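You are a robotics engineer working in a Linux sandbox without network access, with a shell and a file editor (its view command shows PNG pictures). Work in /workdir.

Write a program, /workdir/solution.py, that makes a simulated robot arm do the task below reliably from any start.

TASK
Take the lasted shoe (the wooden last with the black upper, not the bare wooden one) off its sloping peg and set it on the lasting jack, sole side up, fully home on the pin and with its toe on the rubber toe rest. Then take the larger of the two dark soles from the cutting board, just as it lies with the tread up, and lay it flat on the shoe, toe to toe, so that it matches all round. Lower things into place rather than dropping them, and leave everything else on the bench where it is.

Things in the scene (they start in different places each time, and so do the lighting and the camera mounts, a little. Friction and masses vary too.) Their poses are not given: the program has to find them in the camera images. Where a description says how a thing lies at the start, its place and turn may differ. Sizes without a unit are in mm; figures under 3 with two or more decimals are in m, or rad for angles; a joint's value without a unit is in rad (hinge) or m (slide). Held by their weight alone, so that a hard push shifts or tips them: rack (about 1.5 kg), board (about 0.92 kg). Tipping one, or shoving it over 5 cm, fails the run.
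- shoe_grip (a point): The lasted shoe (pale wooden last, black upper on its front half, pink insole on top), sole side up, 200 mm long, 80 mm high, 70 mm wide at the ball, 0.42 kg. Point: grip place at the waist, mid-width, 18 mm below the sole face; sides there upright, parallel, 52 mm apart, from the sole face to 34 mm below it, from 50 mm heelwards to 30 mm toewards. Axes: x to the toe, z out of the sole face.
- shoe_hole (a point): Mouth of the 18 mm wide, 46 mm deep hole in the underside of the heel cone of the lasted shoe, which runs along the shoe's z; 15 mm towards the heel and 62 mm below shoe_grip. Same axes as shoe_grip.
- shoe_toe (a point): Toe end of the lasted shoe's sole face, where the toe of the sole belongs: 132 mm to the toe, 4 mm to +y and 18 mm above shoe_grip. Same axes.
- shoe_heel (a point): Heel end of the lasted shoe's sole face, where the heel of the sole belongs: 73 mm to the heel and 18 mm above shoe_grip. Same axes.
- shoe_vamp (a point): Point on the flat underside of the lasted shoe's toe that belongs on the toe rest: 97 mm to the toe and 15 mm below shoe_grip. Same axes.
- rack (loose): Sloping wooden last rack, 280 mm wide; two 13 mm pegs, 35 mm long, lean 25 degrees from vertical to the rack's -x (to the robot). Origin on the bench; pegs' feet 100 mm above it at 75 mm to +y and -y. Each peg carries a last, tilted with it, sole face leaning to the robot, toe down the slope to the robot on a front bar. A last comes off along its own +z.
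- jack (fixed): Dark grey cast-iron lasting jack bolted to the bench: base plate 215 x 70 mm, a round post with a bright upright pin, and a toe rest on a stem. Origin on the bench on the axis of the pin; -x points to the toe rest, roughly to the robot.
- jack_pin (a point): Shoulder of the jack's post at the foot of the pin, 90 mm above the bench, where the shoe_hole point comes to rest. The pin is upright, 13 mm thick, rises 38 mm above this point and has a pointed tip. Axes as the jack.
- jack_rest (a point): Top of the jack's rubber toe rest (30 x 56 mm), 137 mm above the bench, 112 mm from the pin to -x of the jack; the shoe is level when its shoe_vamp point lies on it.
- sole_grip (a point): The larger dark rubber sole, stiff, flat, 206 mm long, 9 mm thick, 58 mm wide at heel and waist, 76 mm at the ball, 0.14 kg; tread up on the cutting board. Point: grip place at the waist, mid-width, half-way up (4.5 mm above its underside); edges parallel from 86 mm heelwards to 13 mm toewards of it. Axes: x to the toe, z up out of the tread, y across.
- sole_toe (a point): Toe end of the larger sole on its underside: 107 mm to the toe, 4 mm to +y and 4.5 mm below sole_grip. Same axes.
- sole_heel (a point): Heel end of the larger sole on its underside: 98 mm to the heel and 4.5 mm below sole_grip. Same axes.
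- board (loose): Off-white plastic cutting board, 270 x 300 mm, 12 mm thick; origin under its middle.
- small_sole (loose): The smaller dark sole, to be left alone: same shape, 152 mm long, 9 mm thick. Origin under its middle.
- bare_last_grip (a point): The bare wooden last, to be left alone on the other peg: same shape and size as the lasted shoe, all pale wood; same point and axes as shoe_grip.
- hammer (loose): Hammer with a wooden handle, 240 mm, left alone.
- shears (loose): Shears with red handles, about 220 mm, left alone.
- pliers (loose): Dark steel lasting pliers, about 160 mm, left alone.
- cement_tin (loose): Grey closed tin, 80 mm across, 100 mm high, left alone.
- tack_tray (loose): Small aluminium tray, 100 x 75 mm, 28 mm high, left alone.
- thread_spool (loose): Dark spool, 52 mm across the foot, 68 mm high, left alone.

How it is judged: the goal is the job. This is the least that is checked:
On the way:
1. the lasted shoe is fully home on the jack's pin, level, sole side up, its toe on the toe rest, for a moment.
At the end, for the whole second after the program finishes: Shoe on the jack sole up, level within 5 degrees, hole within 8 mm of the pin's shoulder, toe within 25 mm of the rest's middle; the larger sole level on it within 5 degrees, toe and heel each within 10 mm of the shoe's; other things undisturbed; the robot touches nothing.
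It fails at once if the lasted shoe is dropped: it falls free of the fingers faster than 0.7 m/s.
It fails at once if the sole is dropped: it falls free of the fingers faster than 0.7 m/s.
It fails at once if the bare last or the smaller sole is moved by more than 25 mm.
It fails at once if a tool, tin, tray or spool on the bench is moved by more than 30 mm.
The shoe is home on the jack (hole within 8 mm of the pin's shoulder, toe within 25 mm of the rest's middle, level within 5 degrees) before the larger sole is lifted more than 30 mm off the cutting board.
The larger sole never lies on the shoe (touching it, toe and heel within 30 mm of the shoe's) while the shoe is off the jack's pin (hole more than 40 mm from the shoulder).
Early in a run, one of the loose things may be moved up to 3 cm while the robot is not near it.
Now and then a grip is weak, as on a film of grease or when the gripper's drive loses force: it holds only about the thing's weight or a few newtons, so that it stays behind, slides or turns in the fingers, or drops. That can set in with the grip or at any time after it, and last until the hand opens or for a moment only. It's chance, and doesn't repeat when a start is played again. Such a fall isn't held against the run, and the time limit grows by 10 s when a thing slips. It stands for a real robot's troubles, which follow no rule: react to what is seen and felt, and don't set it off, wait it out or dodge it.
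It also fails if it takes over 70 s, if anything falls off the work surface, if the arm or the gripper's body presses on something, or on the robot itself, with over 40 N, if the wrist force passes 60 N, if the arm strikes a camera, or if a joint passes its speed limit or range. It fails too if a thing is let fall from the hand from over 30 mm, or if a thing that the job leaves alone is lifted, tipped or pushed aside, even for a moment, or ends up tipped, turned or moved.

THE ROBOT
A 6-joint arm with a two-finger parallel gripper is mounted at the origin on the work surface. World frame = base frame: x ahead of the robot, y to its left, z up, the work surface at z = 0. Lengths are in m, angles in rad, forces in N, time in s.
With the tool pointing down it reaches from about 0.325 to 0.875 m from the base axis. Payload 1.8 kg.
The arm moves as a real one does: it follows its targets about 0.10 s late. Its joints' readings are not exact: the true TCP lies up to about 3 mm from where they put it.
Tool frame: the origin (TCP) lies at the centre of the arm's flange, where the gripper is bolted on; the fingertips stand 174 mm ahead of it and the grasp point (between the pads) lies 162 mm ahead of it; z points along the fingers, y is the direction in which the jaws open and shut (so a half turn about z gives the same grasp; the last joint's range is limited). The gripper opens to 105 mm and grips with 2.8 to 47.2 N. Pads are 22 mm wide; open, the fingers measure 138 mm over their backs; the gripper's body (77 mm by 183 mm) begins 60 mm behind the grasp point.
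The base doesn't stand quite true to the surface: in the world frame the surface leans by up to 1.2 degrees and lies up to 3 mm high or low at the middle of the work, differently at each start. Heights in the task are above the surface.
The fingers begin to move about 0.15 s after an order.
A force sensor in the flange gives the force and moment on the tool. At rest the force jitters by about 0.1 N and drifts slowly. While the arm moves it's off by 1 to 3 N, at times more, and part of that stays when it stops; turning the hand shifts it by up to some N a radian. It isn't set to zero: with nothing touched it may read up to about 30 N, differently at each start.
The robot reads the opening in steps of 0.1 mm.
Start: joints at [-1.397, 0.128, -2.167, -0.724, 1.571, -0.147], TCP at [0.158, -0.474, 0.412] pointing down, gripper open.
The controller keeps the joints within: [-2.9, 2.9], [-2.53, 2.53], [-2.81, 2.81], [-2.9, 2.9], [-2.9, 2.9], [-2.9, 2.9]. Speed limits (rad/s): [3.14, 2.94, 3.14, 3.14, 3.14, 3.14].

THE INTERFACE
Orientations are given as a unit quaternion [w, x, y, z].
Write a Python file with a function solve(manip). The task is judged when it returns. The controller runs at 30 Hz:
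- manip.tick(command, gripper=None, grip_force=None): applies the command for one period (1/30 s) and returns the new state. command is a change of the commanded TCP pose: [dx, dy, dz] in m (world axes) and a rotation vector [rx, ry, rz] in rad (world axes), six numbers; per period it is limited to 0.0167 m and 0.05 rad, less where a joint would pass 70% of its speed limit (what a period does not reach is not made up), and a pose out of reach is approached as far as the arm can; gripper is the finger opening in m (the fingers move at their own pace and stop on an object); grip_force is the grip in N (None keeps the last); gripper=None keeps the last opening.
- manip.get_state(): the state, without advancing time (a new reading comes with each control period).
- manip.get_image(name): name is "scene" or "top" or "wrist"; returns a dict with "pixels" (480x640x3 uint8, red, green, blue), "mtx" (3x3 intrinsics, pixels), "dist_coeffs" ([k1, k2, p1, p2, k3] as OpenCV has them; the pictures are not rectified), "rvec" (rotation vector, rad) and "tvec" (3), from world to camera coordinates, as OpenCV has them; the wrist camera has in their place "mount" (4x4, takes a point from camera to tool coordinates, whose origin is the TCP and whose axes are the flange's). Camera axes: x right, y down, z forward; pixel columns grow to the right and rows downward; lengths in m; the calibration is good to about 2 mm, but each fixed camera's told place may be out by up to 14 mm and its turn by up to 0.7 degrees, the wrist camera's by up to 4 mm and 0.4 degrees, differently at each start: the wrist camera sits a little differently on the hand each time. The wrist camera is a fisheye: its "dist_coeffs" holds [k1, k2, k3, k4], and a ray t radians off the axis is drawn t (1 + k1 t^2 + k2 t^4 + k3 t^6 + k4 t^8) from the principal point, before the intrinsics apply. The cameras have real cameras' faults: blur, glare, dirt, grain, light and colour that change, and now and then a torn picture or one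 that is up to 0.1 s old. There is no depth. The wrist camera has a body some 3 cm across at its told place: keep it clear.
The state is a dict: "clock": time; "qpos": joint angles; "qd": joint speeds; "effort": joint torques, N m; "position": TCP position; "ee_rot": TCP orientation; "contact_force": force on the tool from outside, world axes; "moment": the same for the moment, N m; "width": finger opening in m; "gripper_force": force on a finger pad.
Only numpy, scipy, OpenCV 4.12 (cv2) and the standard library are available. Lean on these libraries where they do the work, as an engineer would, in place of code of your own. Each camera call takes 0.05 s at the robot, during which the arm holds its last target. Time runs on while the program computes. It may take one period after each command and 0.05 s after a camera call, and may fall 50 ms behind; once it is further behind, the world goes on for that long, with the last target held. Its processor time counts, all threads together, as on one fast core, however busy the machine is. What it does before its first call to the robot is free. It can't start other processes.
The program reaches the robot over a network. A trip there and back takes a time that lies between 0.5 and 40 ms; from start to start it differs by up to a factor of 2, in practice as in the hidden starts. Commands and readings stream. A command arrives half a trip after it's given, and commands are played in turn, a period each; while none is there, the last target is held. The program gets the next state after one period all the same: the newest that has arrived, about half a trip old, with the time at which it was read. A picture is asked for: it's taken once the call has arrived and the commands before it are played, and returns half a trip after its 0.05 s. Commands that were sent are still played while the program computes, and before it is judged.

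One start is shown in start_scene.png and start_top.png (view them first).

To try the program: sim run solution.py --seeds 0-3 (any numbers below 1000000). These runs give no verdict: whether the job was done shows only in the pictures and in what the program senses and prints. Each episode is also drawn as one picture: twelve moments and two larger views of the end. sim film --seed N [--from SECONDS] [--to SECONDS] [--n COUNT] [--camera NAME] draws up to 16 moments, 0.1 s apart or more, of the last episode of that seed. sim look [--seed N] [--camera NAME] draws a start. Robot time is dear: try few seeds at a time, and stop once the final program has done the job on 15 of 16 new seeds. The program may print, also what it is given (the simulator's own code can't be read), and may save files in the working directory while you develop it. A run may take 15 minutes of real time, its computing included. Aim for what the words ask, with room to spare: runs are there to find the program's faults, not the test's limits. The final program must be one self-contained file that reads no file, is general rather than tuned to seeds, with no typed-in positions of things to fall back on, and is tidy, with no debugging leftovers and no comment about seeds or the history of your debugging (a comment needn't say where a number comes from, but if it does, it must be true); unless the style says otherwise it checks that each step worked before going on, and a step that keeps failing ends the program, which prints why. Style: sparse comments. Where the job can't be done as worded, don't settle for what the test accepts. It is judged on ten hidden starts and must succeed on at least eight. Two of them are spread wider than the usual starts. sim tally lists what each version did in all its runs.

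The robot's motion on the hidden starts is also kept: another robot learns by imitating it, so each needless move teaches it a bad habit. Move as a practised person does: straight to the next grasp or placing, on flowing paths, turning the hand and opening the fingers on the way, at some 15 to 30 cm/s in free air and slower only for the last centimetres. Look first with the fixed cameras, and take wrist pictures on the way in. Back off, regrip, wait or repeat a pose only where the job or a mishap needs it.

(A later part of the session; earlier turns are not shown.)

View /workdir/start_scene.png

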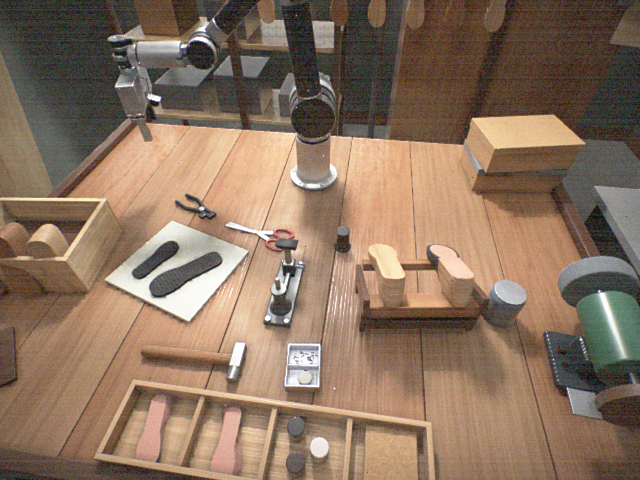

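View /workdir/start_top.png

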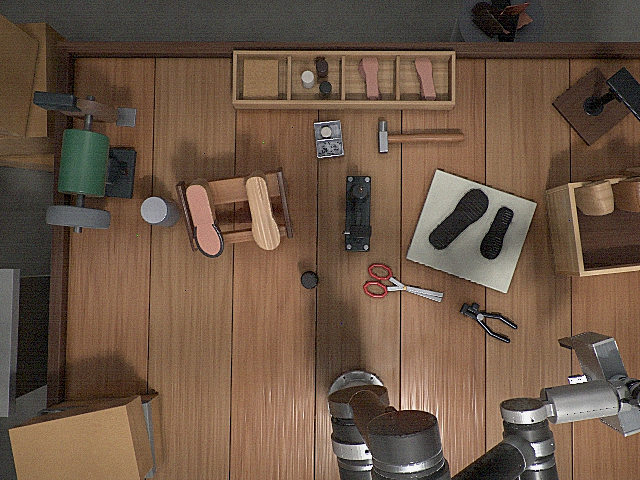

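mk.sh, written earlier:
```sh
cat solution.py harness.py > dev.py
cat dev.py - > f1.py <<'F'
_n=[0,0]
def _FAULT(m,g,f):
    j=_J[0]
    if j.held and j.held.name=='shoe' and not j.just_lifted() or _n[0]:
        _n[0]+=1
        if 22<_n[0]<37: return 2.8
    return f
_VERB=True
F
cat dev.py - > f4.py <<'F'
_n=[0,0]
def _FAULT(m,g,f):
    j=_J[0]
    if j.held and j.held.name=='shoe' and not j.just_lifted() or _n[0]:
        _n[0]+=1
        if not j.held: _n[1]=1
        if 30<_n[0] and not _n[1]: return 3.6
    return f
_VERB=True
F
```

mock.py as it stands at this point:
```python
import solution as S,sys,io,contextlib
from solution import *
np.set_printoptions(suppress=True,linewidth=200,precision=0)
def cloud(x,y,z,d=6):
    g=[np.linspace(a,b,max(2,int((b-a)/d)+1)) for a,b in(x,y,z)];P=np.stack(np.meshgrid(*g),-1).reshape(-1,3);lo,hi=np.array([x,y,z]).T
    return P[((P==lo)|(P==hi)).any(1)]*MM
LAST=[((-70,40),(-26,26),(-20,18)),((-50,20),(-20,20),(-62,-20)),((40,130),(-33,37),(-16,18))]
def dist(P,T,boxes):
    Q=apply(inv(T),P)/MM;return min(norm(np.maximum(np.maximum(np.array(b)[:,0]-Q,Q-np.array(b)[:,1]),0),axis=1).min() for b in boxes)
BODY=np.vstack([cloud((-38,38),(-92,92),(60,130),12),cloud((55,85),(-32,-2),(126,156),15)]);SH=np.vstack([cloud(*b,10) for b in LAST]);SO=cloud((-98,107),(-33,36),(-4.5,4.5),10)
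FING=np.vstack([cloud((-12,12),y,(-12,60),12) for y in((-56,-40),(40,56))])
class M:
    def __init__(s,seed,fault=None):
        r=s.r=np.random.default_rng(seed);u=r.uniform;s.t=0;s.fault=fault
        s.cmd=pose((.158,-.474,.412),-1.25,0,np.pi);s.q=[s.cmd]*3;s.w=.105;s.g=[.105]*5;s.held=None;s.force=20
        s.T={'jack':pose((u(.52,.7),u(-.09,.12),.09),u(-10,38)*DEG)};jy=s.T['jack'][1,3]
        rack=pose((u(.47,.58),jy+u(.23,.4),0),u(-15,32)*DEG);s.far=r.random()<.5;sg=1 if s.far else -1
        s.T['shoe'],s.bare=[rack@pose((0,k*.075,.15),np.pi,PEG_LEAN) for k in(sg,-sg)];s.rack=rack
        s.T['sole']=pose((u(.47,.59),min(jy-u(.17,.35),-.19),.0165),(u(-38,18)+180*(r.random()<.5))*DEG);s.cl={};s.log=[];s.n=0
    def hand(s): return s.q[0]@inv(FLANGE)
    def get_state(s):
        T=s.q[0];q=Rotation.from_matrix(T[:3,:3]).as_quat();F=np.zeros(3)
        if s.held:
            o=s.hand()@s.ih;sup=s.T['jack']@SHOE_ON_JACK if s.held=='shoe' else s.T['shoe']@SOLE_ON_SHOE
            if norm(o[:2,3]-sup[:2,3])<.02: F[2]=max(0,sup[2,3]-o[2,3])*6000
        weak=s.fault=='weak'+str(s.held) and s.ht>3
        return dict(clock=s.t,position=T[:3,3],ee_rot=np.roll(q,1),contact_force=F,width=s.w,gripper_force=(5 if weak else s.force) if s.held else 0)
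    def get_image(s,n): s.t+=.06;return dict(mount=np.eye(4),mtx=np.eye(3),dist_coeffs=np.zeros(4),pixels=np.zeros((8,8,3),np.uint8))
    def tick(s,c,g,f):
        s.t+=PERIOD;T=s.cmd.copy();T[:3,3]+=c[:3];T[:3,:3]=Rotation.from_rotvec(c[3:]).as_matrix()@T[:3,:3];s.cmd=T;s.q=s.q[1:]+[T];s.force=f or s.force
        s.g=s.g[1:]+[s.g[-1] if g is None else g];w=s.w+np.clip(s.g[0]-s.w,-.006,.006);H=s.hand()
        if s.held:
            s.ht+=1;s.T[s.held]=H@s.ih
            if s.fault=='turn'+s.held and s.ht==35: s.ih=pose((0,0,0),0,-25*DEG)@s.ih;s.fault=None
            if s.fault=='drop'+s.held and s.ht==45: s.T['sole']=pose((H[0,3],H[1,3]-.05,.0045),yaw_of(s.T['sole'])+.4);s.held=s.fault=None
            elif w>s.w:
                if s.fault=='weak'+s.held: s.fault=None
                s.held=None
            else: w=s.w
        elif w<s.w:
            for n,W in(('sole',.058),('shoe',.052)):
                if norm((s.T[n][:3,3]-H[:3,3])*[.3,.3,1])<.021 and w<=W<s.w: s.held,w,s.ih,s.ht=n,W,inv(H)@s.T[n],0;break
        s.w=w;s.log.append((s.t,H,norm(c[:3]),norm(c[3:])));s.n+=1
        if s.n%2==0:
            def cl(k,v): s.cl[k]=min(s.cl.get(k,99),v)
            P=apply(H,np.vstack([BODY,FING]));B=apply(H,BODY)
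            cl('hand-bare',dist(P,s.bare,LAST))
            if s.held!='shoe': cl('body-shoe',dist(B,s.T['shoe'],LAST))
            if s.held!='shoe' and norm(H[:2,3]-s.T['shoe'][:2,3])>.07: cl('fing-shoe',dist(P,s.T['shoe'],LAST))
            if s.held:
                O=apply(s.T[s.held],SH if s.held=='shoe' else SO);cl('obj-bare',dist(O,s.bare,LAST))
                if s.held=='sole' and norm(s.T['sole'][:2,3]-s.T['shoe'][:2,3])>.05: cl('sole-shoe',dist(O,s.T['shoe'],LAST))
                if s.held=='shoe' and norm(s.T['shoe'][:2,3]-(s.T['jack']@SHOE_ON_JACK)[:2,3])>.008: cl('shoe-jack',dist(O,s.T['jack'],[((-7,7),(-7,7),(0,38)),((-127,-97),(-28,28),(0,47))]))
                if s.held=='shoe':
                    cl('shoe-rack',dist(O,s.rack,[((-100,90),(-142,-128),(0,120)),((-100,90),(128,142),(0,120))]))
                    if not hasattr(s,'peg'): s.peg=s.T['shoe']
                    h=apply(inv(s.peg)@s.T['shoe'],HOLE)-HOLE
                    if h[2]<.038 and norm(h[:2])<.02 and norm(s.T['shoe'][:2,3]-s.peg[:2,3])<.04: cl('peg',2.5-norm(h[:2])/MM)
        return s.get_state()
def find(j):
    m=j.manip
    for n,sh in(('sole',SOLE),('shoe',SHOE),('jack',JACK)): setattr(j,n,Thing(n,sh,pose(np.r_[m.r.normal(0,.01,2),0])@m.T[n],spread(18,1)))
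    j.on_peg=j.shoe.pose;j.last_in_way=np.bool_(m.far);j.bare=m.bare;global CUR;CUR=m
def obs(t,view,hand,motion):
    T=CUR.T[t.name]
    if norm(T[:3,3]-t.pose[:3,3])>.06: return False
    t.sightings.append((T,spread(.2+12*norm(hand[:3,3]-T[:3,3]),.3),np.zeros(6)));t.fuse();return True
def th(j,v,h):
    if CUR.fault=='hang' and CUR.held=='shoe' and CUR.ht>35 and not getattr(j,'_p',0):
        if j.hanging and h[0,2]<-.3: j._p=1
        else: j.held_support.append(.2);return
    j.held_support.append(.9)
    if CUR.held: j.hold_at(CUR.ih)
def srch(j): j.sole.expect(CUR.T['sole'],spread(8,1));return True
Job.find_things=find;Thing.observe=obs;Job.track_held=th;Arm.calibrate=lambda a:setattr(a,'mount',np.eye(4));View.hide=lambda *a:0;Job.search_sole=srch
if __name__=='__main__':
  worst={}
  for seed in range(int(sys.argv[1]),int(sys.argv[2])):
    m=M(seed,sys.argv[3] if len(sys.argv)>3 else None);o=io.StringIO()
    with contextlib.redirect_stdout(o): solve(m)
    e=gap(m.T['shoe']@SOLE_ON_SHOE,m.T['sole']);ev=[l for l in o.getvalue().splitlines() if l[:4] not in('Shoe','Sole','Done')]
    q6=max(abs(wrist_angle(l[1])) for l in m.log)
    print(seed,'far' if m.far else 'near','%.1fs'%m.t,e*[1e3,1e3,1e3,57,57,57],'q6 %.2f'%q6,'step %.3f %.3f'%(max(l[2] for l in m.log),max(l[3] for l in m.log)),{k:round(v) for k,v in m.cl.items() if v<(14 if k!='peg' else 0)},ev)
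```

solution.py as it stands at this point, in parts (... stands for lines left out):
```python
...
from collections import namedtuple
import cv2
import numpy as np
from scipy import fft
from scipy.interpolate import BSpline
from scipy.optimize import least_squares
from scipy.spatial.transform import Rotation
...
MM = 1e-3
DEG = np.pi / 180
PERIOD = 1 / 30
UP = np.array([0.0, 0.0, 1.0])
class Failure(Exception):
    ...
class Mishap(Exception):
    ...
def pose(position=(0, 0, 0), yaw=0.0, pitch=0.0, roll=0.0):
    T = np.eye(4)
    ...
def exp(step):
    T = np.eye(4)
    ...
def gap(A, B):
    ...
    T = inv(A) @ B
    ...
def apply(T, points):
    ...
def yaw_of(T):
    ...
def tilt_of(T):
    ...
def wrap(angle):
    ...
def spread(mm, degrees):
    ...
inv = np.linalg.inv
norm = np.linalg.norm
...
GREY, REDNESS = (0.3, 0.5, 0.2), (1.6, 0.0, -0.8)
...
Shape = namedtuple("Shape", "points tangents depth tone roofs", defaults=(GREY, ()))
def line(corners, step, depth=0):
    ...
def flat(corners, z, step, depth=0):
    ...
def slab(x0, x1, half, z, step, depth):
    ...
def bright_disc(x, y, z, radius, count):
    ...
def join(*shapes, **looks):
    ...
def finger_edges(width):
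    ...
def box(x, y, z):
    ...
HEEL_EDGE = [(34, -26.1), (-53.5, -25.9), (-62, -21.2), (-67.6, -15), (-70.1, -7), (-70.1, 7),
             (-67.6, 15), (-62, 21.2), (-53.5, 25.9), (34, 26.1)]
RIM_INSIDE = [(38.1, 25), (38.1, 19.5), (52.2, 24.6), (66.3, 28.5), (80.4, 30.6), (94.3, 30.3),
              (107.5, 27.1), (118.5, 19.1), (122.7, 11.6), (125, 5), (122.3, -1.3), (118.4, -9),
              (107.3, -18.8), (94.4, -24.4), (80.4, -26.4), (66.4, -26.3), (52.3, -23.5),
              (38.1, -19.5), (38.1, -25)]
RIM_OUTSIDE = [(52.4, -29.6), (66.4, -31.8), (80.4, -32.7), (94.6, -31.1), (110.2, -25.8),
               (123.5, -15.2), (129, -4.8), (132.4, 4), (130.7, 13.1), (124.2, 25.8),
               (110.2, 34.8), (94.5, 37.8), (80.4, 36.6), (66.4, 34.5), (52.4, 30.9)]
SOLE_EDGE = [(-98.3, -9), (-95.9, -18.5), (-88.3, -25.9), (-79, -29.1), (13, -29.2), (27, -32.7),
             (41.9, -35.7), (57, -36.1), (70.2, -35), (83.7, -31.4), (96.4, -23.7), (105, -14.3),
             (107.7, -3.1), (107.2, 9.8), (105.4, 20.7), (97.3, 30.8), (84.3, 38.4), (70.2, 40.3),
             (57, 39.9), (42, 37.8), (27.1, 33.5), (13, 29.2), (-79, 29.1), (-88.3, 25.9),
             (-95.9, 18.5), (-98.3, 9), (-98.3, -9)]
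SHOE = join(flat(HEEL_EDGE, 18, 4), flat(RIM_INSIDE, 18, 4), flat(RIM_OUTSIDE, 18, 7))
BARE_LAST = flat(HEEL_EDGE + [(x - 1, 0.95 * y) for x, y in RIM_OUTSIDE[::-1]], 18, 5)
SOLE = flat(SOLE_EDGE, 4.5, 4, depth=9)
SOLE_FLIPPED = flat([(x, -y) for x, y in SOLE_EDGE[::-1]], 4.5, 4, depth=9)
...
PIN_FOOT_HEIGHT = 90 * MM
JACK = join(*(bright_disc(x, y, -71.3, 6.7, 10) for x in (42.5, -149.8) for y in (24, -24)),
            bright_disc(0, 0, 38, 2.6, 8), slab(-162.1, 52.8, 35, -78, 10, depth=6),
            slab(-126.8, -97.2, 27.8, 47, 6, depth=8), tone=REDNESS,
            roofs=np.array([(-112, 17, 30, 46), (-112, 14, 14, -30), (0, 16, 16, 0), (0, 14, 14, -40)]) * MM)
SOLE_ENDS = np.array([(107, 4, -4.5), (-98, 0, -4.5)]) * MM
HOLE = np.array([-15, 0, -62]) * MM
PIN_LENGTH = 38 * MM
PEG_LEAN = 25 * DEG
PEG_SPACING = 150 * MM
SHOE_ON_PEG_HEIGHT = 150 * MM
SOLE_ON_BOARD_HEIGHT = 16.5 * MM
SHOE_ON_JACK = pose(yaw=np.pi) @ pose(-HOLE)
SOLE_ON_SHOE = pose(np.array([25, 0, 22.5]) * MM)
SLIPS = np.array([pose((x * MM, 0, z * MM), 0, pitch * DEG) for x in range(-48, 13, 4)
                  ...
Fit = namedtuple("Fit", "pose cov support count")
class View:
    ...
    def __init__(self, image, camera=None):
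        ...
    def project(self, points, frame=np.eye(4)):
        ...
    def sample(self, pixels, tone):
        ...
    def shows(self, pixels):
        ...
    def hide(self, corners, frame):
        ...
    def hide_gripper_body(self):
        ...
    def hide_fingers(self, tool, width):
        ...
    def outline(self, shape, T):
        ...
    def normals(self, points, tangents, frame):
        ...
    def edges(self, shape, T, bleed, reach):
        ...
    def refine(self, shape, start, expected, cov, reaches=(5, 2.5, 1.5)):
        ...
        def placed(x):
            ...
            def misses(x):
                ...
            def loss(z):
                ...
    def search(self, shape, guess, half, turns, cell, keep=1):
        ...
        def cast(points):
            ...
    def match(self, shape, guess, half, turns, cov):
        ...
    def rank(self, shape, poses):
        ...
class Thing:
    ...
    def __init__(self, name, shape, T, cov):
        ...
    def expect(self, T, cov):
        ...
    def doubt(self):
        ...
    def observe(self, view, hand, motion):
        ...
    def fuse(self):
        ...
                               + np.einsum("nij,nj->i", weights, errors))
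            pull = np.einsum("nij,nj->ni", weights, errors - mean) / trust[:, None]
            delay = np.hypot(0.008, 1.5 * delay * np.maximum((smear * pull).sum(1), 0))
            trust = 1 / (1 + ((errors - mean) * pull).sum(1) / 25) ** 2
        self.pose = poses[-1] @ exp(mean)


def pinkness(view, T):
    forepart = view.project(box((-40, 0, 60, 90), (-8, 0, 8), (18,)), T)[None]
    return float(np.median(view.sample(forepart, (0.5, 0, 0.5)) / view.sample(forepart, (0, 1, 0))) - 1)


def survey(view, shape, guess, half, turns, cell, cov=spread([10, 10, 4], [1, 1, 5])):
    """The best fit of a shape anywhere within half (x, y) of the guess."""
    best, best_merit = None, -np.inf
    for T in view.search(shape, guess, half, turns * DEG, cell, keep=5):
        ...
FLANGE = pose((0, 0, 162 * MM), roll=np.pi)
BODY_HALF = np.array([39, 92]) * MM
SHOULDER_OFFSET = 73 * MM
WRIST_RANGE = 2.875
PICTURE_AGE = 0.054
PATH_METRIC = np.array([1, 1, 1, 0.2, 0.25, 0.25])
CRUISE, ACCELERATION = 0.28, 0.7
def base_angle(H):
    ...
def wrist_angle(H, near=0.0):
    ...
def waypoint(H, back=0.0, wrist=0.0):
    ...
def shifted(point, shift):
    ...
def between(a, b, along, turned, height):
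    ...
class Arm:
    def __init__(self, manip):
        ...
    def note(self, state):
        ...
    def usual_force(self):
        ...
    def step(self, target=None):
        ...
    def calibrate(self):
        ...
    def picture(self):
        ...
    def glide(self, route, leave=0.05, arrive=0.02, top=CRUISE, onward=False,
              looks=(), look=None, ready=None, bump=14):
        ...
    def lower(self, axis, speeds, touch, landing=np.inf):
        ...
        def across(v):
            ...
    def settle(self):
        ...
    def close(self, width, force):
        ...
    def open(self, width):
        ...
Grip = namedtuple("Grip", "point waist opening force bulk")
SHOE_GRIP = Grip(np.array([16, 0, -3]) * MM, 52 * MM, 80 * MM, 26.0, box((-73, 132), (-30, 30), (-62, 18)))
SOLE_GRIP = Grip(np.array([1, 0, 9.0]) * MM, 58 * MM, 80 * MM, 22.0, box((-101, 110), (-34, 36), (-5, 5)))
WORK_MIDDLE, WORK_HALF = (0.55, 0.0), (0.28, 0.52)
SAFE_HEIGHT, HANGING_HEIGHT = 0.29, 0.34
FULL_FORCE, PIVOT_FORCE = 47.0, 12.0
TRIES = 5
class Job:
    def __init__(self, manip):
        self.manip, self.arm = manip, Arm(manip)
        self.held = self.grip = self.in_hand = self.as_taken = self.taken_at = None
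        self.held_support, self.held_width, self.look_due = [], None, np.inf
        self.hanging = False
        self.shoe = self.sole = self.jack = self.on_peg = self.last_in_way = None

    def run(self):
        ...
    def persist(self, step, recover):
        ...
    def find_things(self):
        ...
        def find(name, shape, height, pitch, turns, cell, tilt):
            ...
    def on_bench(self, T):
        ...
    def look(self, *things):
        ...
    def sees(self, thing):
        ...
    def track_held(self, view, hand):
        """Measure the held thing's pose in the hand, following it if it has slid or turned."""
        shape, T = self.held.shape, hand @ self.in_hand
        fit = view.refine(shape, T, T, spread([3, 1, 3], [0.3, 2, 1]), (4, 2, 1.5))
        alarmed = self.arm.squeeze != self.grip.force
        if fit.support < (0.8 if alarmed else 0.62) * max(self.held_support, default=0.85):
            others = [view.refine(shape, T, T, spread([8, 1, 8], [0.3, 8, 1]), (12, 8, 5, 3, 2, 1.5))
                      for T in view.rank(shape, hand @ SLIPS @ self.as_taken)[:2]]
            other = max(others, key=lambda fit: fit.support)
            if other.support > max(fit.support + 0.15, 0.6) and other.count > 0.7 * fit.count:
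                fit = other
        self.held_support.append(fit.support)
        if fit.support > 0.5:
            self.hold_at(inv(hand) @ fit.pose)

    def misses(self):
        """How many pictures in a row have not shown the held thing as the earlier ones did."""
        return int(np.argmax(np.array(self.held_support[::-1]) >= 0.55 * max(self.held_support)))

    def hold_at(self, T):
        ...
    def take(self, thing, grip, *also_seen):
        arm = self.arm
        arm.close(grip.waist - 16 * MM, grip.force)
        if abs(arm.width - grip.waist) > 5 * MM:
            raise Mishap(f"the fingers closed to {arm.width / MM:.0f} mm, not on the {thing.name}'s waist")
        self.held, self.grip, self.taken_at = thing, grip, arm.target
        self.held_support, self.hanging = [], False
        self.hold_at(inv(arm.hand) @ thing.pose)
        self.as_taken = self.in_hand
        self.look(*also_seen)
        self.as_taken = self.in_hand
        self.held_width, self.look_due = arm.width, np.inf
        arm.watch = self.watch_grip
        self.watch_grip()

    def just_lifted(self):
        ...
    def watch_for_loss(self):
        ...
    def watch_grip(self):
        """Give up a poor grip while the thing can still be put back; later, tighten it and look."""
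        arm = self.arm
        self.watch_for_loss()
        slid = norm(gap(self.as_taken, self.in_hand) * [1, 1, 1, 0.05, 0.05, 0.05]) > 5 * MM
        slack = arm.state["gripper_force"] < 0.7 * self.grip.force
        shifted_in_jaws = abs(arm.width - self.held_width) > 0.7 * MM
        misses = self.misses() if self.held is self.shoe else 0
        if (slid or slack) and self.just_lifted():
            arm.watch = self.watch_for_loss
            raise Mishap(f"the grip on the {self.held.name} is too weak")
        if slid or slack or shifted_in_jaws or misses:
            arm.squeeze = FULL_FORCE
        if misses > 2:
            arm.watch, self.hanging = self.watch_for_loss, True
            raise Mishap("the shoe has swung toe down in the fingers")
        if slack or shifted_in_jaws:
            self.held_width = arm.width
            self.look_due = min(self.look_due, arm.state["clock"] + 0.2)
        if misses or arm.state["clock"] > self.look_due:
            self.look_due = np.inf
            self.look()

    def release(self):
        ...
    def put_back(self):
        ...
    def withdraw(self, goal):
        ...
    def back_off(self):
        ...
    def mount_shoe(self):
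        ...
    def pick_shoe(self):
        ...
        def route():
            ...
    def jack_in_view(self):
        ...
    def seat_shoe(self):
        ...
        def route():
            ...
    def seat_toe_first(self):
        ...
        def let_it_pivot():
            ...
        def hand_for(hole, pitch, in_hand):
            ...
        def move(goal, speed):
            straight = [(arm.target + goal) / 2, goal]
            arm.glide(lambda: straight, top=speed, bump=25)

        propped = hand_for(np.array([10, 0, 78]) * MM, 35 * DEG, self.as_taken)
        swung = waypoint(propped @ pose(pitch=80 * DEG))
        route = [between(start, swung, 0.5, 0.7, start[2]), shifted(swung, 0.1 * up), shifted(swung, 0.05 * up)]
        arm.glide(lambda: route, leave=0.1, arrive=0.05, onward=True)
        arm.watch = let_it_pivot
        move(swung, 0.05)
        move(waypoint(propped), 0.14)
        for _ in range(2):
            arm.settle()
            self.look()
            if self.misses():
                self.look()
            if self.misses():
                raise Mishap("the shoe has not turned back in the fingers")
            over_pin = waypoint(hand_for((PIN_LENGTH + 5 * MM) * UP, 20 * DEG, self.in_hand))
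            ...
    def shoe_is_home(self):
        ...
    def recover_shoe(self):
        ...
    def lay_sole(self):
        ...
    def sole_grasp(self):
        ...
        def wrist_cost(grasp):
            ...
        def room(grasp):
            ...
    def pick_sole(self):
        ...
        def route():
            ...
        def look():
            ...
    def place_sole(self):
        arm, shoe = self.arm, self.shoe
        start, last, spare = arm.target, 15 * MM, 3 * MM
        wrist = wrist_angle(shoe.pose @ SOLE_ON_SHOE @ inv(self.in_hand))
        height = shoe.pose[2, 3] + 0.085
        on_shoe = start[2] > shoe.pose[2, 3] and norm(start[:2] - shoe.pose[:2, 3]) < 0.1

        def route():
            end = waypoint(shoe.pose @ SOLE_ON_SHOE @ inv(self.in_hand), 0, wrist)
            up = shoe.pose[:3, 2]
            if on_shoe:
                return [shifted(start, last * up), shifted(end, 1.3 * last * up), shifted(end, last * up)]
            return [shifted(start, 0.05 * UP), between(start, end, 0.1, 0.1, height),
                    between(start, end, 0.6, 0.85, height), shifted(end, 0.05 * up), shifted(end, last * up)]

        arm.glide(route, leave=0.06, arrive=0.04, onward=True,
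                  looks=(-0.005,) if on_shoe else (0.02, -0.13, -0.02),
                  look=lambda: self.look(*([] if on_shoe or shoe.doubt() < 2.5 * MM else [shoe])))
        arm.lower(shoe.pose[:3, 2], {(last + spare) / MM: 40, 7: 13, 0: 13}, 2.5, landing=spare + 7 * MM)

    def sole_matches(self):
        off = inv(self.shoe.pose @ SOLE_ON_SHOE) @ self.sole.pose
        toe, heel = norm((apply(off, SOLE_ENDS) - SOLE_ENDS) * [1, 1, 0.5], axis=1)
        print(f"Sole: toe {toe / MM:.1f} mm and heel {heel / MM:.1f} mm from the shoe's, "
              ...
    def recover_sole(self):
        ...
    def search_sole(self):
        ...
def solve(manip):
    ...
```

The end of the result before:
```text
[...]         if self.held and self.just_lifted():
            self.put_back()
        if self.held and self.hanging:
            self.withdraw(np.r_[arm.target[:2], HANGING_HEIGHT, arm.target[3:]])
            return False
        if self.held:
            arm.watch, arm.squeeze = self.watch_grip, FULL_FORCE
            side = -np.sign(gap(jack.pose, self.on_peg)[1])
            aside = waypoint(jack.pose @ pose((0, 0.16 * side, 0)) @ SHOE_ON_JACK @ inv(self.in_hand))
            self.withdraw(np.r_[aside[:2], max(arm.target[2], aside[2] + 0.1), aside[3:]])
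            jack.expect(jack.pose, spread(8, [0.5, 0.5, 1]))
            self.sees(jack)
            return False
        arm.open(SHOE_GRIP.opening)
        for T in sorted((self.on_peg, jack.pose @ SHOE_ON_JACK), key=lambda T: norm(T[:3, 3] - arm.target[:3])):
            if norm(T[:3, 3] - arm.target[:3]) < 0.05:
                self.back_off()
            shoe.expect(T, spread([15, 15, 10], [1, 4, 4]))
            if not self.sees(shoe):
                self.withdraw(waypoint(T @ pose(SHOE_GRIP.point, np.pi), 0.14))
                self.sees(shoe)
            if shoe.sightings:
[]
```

```bash
cd /workdir && cat > t7.py <<'E'
from solution import *
import pickle,glob
for fn in sorted(glob.glob('d/r*.pkl')):
    L=pickle.load(open(fn,'rb'))
    if not isinstance(L,dict) or 'im' not in L: continue
    im=L['im'][0][1]
    if 'mount' not in im: continue
    told=inv(im['mount'])
    fit=View(im,np.eye(4)).refine(finger_edges(L['im'][0][2]['width']),told,told,spread(2.5,.25),(9,5,2.5,1.5));mount=FLANGE@inv(fit.pose)
    T=pose((.0158,0,.002),np.pi);o=[]
    for n,im,st in L['im']:
        if n=='wrist' and abs(st['width']-.052)<.002:
            v=View(im,mount);v.hide_gripper_body();f=v.refine(SHOE,T,T,spread([3,1,3],[.3,2,1]),(4,2,1.5))
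            if f.support>.5:T=f.pose
            p=v.project(box((-50,-40,-30),(-8,0,8),(18,)),T)[None]
            o.append('%.2f/%.2f'%(f.support,np.median(v.sample(p,(.5,0,.5))/v.sample(p,(0,1,0)))-1))
    print(fn,*o)
E
OMP_NUM_THREADS=1 python3 t7.py
```

```text
d/r032301.pkl 0.75/0.08 0.73/0.08 0.68/0.08 0.63/0.08
d/r124176.pkl 0.89/0.11 0.86/0.11 0.91/0.11 0.92/0.11 0.86/0.11 0.91/0.11 0.89/0.11 0.91/0.11 0.92/0.11
d/r227862.pkl 0.87/0.10 0.48/0.10 0.89/0.10 0.80/0.10 0.79/0.10 0.65/0.09 0.52/0.11 0.67/0.10
d/r374570.pkl 0.95/0.11 0.89/0.11 0.73/0.13 0.71/0.13 0.82/0.13
d/r398734.pkl 0.90/0.18 0.85/0.18 0.82/0.19 0.92/0.19 0.92/0.19
d/r567893.pkl 0.87/0.12 0.87/0.12 0.72/0.14 0.63/0.13
d/r685382.pkl 0.80/0.09 0.82/0.09 0.68/0.09 0.83/0.09 0.88/0.09 0.87/0.09 0.87/0.09 0.85/0.10 0.85/0.09 0.88/0.10 0.92/0.09 0.82/0.09 0.81/0.10 0.85/0.09 0.87/0.10 0.86/0.09 0.85/0.09 0.85/0.10 0.95/0.08 0.92/0.08 0.87/0.09 0.86/0.10 0.90/0.09
d/r713337.pkl 0.61/-0.00 0.59/-0.00 0.68/0.00 0.67/0.02 0.62/0.04
d/r832071.pkl 0.90/0.12 0.88/0.13 0.85/0.13 0.41/0.13 0.22/-0.01 0.00/-0.01 0.00/-0.01 0.38/0.12 0.38/0.12
d/r932394.pkl 0.89/0.13 0.89/0.13 0.75/0.13 0.76/0.13
d/r946365.pkl 0.90/0.09 0.92/0.09 0.94/0.10 0.90/0.10
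d/r981313.pkl 0.87/0.17 0.87/0.16 0.85/0.19 0.35/0.03 0.25/0.05 0.23/0.06 0.00/0.07 0.00/0.07 0.00/0.07 0.38/0.17 0.32/0.17 0.33/0.18
```

```bash
cd /workdir && python3 - <<'E'
s=open('solution.py').read()
def rep(a,b):
    global s
    assert s.count(a)==1,a
    s=s.replace(a,b)
rep("""def pinkness(view, T):
    forepart = view.project(box((-40, 0, 60, 90), (-8, 0, 8), (18,)), T)[None]
    return float(np.median(view.sample(forepart, (0.5, 0, 0.5)) / view.sample(forepart, (0, 1, 0))) - 1)
""","""def pinkness(view, T, along=(-40, 0, 60, 90)):
    insole = view.project(box(along, (-8, 0, 8), (18,)), T)[None]
    return float(np.median(view.sample(insole, (0.5, 0, 0.5)) / view.sample(insole, (0, 1, 0))) - 1)
""")
rep("""        self.held_support, self.held_width, self.look_due = [], None, np.inf
        self.hanging = False
""","""        self.held_width = self.heel_pink = None
        self.tracked = self.hanging = False
        self.misses, self.look_due = 0, np.inf
""")
rep("""        if fit.support < (0.8 if alarmed else 0.62) * max(self.held_support, default=0.85):
""","""        if fit.support < (0.72 if alarmed else 0.55):
""")
rep('''        self.held_support.append(fit.support)
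        if fit.support > 0.5:
            self.hold_at(inv(hand) @ fit.pose)

    def misses(self):
        """How many pictures in a row have not shown the held thing as the earlier ones did."""
        return int(np.argmax(np.array(self.held_support[::-1]) >= 0.55 * max(self.held_support)))
''','''        self.tracked = fit.support > 0.5
        if self.tracked:
            self.hold_at(inv(hand) @ fit.pose)
        if self.held is self.shoe:
            # A shoe that has swung toe down shows the back of its heel in place of the pink insole.
            pink = pinkness(view, hand @ self.in_hand, (-50, -40, -30))
            if self.tracked or self.heel_pink is None:
                self.heel_pink = pink
            self.misses = self.misses + 1 if pink < self.heel_pink - 0.04 else 0
''')
rep("""        self.held_support, self.hanging = [], False
""","""        self.heel_pink, self.misses, self.hanging = None, 0, False
""")
rep("""        misses = self.misses() if self.held is self.shoe else 0
""","")
rep("shifted_in_jaws or misses:","shifted_in_jaws or self.misses:")
rep("if misses > 2:","if self.misses > 2:")
rep("if misses or arm.state","if self.misses or arm.state")
rep("""            if self.misses():
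                self.look()
            if self.misses():
""","""            if not self.tracked:
                self.look()
            if not self.tracked:
""")
open('solution.py','w').write(s)
m=open('mock.py').read()
m=m.replace("j.held_support.append(.2);return","j.misses+=1;j.tracked=False;return").replace("j.held_support.append(.9)","j.misses=0;j.tracked=True")
open('mock.py','w').write(m)
E
sh mk.sh; export OMP_NUM_THREADS=1; for f in "" hang weakshoe weaksole turnshoe dropsole; do python3 mock.py 2 4 $f; done; sim run f1.py --seeds 18 2>&1 | cut -c1-200 | grep -v " jack \| sole ok"
```

```text
2 far 18.9s [ 0.  0. -1.  0. -0. -0.] q6 2.41 step 0.015 0.048 {} []
3 far 18.0s [ 0. -0. -1. -0.  0. -0.] q6 0.79 step 0.015 0.041 {} []
2 far 33.4s [ 0.  0. -1.  0. -0. -0.] q6 2.41 step 0.015 0.048 {'shoe-jack': 0} ['7.5 s: the shoe has swung toe down in the fingers', '19.7 s: the shoe is not home on the jack']
3 far 32.5s [ 0. -0. -1. -0. -0.  0.] q6 0.97 step 0.015 0.041 {'shoe-jack': 0} ['6.9 s: the shoe has swung toe down in the fingers', '19.1 s: the shoe is not home on the jack']
2 far 21.8s [ 0.  0. -1. -0. -0.  0.] q6 2.41 step 0.015 0.048 {} ['5.6 s: the grip on the shoe is too weak']
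3 far 20.9s [ 0. -0. -1. -0.  0.  0.] q6 0.79 step 0.015 0.041 {} ['5.2 s: the grip on the shoe is too weak']
2 far 22.0s [ 0. -0. -1. -0. -0. -0.] q6 2.41 step 0.015 0.048 {} ['13.7 s: the grip on the sole is too weak']
3 far 21.1s [ 0.  0. -1. -0.  0. -0.] q6 0.79 step 0.015 0.041 {} ['13.5 s: the grip on the sole is too weak']
2 far 19.2s [-0.  0. -1.  0. -0.  0.] q6 2.41 step 0.015 0.048 {} []
3 far 18.2s [-0. -0. -1. -0. -0.  0.] q6 0.79 step 0.015 0.041 {} []
2 far 24.8s [ 0. -0. -1.  0. -0. -0.] q6 2.41 step 0.015 0.048 {'sole-shoe': 12} ['15.2 s: the sole slipped out of the fingers']
3 far 23.2s [ 0.  0. -1. -0.  0. -0.] q6 1.10 step 0.015 0.035 {} ['15.0 s: the sole slipped out of the fingers']
seed 18: ran (34.19 s, 0.97 s of it while the program computed)
  peaks (forces smoothed over 0.04 s; joint_speed as a share of its limit): {'wrist_N': 5.8, 'joint_speed': 0.5}
  printed:
      3.06 #2 shoe ok s0.90 n56 [ 558.   332.8  150.6 -170.8   25.    -2.1] -> [ 564.2  297.5  149.9 -174.9   24.7   -0.3] d15.6 19ms
      3.72 #3 shoe ok s0.96 n81 [ 555.5  304.1  154.3 -174.7   25.2    0. ] -> [ 556.8  304.5  152.3 -174.6   25.    -0.2] d5.0 15ms
      4.25 #4 shoe ok s0.74 n104 [ 554.2  307.3  152.1 -173.1   24.9    0.6] -> [ 554.7  306.4  152.2 -173.4   24.6    0.4] d3.1 15ms
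      4.64 #5 shoe ok s0.78 n81 [ 553.   304.6  153.9 -175.4   25.1   -0.8] -> [ 553.6  304.3  153.4 -174.6   25.    -0.2] d2.6 11ms
      5.51 lower left 0.0 Fmax [0.8 0.8 0.7] took 0.5 at [540.  302.4 145.1] from [534.1 302.4 157.5]
      5.97 #6 held s0.73 n44 [ 15.9   0.    1.5 179.5   0.4   0. ] 12ms err [ 0.7 -1.   0.5]
      6.37 #7 held s0.72 n46 [ 13.    0.  -10.7 179.9   0.8   0. ] 147ms err [ 5.5 -1.1 -4.3]
    6.5 s: the grip on the shoe is too weak
      8.05 lower left 0.0 Fmax [2.7 2.7 6.4] took 1.5 at [540.  303.6 144.9] from [526.9 302.4 170.8]
      9.22 #8 shoe ok s0.81 n73 [ 553.3  304.7  154.3 -174.5   24.9    0.3] -> [ 553.3  304.7  154.2 -174.5   24.9    0.2] d1.5 15ms
      9.31 #9 shoe ok s0.83 n76 [ 553.3  304.6  154.4 -174.7   25.8   -0. ] -> [ 553.3  304.7  154.3 -174.6   25.3    0.1] d1.1 11ms
      9.44 #10 shoe ok s0.84 n77 [ 553.2  304.7  153.3 -174.7   25.4    0. ] -> [ 553.3  304.7  154.  -174.6   25.3    0.1] d0.9 12ms
      10.34 lower left 0.0 Fmax [0.7 0.6 0.6] took 0.5 at [539.7 302.2 145.2] from [533.8 302.8 158. ]
      10.80 #11 held s0.72 n43 [ 15.8   0.    1.4 180.    0.2   0. ] 12ms err [ 0.9 -1.6  0.2]
      11.20 #12 held s0.73 n44 [ 15.9   0.    0.6 179.8   0.7   0. ] 12ms err [ 4.2  0.2 -3.7]
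      12.13 TIGHTEN 0.052095999999999996 2.784644141793251
      12.43 #13 held s0.40 n28 [ 15.9   0.    0.6 179.8   0.7   0. ] 139ms err [-7.2 18.3 -0.7]
      12.60 #14 held s0.00 n0 [ 15.9   0.    0.6 179.8   0.7   0. ] 107ms err [-3.9  9.5  1.2]
      12.75 #15 held s0.35 n13 [ 15.9   0.    0.6 179.8   0.7   0. ] 126ms err [-2.4  8.7  3.4]
    12.8 s: the shoe has swung toe down in the fingers
      19.75 #16 held s0.64 n37 [  4.9   0.   -8.7 179.8  -3.7   0. ] 155ms err [ 0.2 -0.7  0.8]
      21.16 #17 held s0.69 n41 [  5.    0.   -8.7 179.9  -3.3   0. ] 131ms err [-0.6 -1.1  0.1]
      24.28 lower left 0.0 Fmax [3.  1.  7.1] took 3.0 at [609.3 -60.1 163.2] from [581.4 -63.6 195.2]
      24.65 #18 shoe ok s0.76 n44 [ 613.8  -59.6  151.7 -171.9    1.    -0.2] -> [ 611.1  -60.   154.6 -171.9    0.8   -0.2] d2.6 8ms
    Shoe: hole 1.7 mm beside and -0.7 mm above the pin's foot, tilt 0.3 deg, turn 0.3 deg
      25.04 #19 shoe ok s0.77 n46 [ 615.3  -59.4  150.  -172.3    0.5   -0.1] -> [ 611.5  -59.9  154.2 -172.2    0.5   -0.1] d1.9 7ms
      27.87 lower left 0.0 Fmax [3.3 3.6 5. ] took 0.6 at [ 505.7 -405.6   25.6] from [ 506.2 -405.4   37.6]
      28.29 #23 held s0.78 n62 [  0.4   0.   -8.8 179.9   0.2   0. ] 7ms err [-0.8 -0.8  0.4]
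      28.62 #24 held s0.79 n63 [  0.4   0.   -8.5 180.    0.3   0. ] 16ms err [-0.2 -2.4 -9.7]
      30.07 #25 held s0.46 n37 [  0.4   0.   -8.5 180.    0.3   0. ] 72ms err [ -2.8 -19.4   4.1]
      30.63 #26 held s0.79 n63 [  0.4   0.   -8.4 179.9   0.6   0. ] 16ms err [ 0.8 -5.7 12.1]
      31.80 lower left 4.0 Fmax [1.6 1.5 3.7] took 0.9 at [586.8 -63.6 185.7] from [586.1 -63.5 199.9]
    Sole: toe 0.7 mm and heel 0.7 mm from the shoe's, tilt 0.2 deg
    log 032301 inway False q6 [-63.5  19.5]
seed 18 drawn, picture: /workdir/pics/film_38_18.png
1 run
```

```bash
cd /workdir && python3 - <<'E'
s=open('solution.py').read()
def rep(a,b):
    global s
    assert s.count(a)==1,a
    s=s.replace(a,b)
rep("""        arm.glide(route, leave=0.06, arrive=0.04, onward=True,
                  looks=(-0.005,) if on_shoe else (0.02, -0.13, -0.02),
                  look=lambda: self.look(*([] if on_shoe or shoe.doubt() < 2.5 * MM else [shoe])))
""","""        unsure = [] if on_shoe or shoe.doubt() < 2.5 * MM else [shoe]
        looks = [-0.005] if on_shoe else [0.02, -0.02] + ([-0.13] if unsure else [])
        arm.glide(route, leave=0.06, arrive=0.04, onward=True, looks=looks, look=lambda: self.look(*unsure))
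""")
open('solution.py','w').write(s)
E
sh mk.sh; OMP_NUM_THREADS=1 python3 mock.py 0 4 && sim run solution.py --seeds 100-103 2>&1 | cut -c1-200
```

```text
0 near 19.6s [-0.  0. -1.  0.  0.  0.] q6 2.28 step 0.015 0.048 {} []
1 near 25.7s [ 0.  0. -1. -0.  0.  0.] q6 2.88 step 0.015 0.048 {} ['18.9 s: the sole does not match the shoe']
2 far 18.9s [ 0.  0. -1.  0. -0. -0.] q6 2.41 step 0.015 0.045 {} []
3 far 18.0s [ 0. -0. -1. -0.  0.  0.] q6 0.79 step 0.015 0.035 {} []
seed 100: ran (20.67 s, 0.42 s of it while the program computed)
  peaks (forces smoothed over 0.04 s; joint_speed as a share of its limit): {'wrist_N': 10.3, 'joint_speed': 0.6}
  printed:
    Shoe: hole 3.2 mm beside and 0.6 mm above the pin's foot, tilt 0.6 deg, turn 0.5 deg
    Sole: toe 1.5 mm and heel 0.7 mm from the shoe's, tilt 0.5 deg
    Done: the shoe is home on the jack and the sole lies on it.
seed 101: ran (23.17 s, 0.12 s of it while the program computed)
  peaks (forces smoothed over 0.04 s; joint_speed as a share of its limit): {'wrist_N': 8.47, 'joint_speed': 0.59}
  printed:
    Shoe: hole 1.8 mm beside and -3.0 mm above the pin's foot, tilt 0.2 deg, turn 0.1 deg
    Sole: toe 1.3 mm and heel 1.6 mm from the shoe's, tilt 0.3 deg
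    Done: the shoe is home on the jack and the sole lies on it.
seed 102: ran (19.3 s, 0.22 s of it while the program computed)
  peaks (forces smoothed over 0.04 s; joint_speed as a share of its limit): {'wrist_N': 7.3, 'joint_speed': 0.58}
  printed:
    Shoe: hole 1.0 mm beside and -2.2 mm above the pin's foot, tilt 0.3 deg, turn -0.4 deg
    Sole: toe 0.9 mm and heel 1.2 mm from the shoe's, tilt 0.3 deg
    Done: the shoe is home on the jack and the sole lies on it.
seed 103: ran (19.56 s, 0.22 s of it while the program computed)
  peaks (forces smoothed over 0.04 s; joint_speed as a share of its limit): {'wrist_N': 6.81, 'joint_speed': 0.38}
  printed:
    Shoe: hole 2.3 mm beside and -0.1 mm above the pin's foot, tilt 0.7 deg, turn -0.1 deg
    Sole: toe 1.0 mm and heel 1.0 mm from the shoe's, tilt 0.3 deg
    Done: the shoe is home on the jack and the sole lies on it.
seed 100 drawn, picture: /workdir/pics/film_42_100.png
seed 101 drawn, picture: /workdir/pics/film_42_101.png
seed 102 drawn, picture: /workdir/pics/film_42_102.png
seed 103 drawn, picture: /workdir/pics/film_42_103.png
4 run
```

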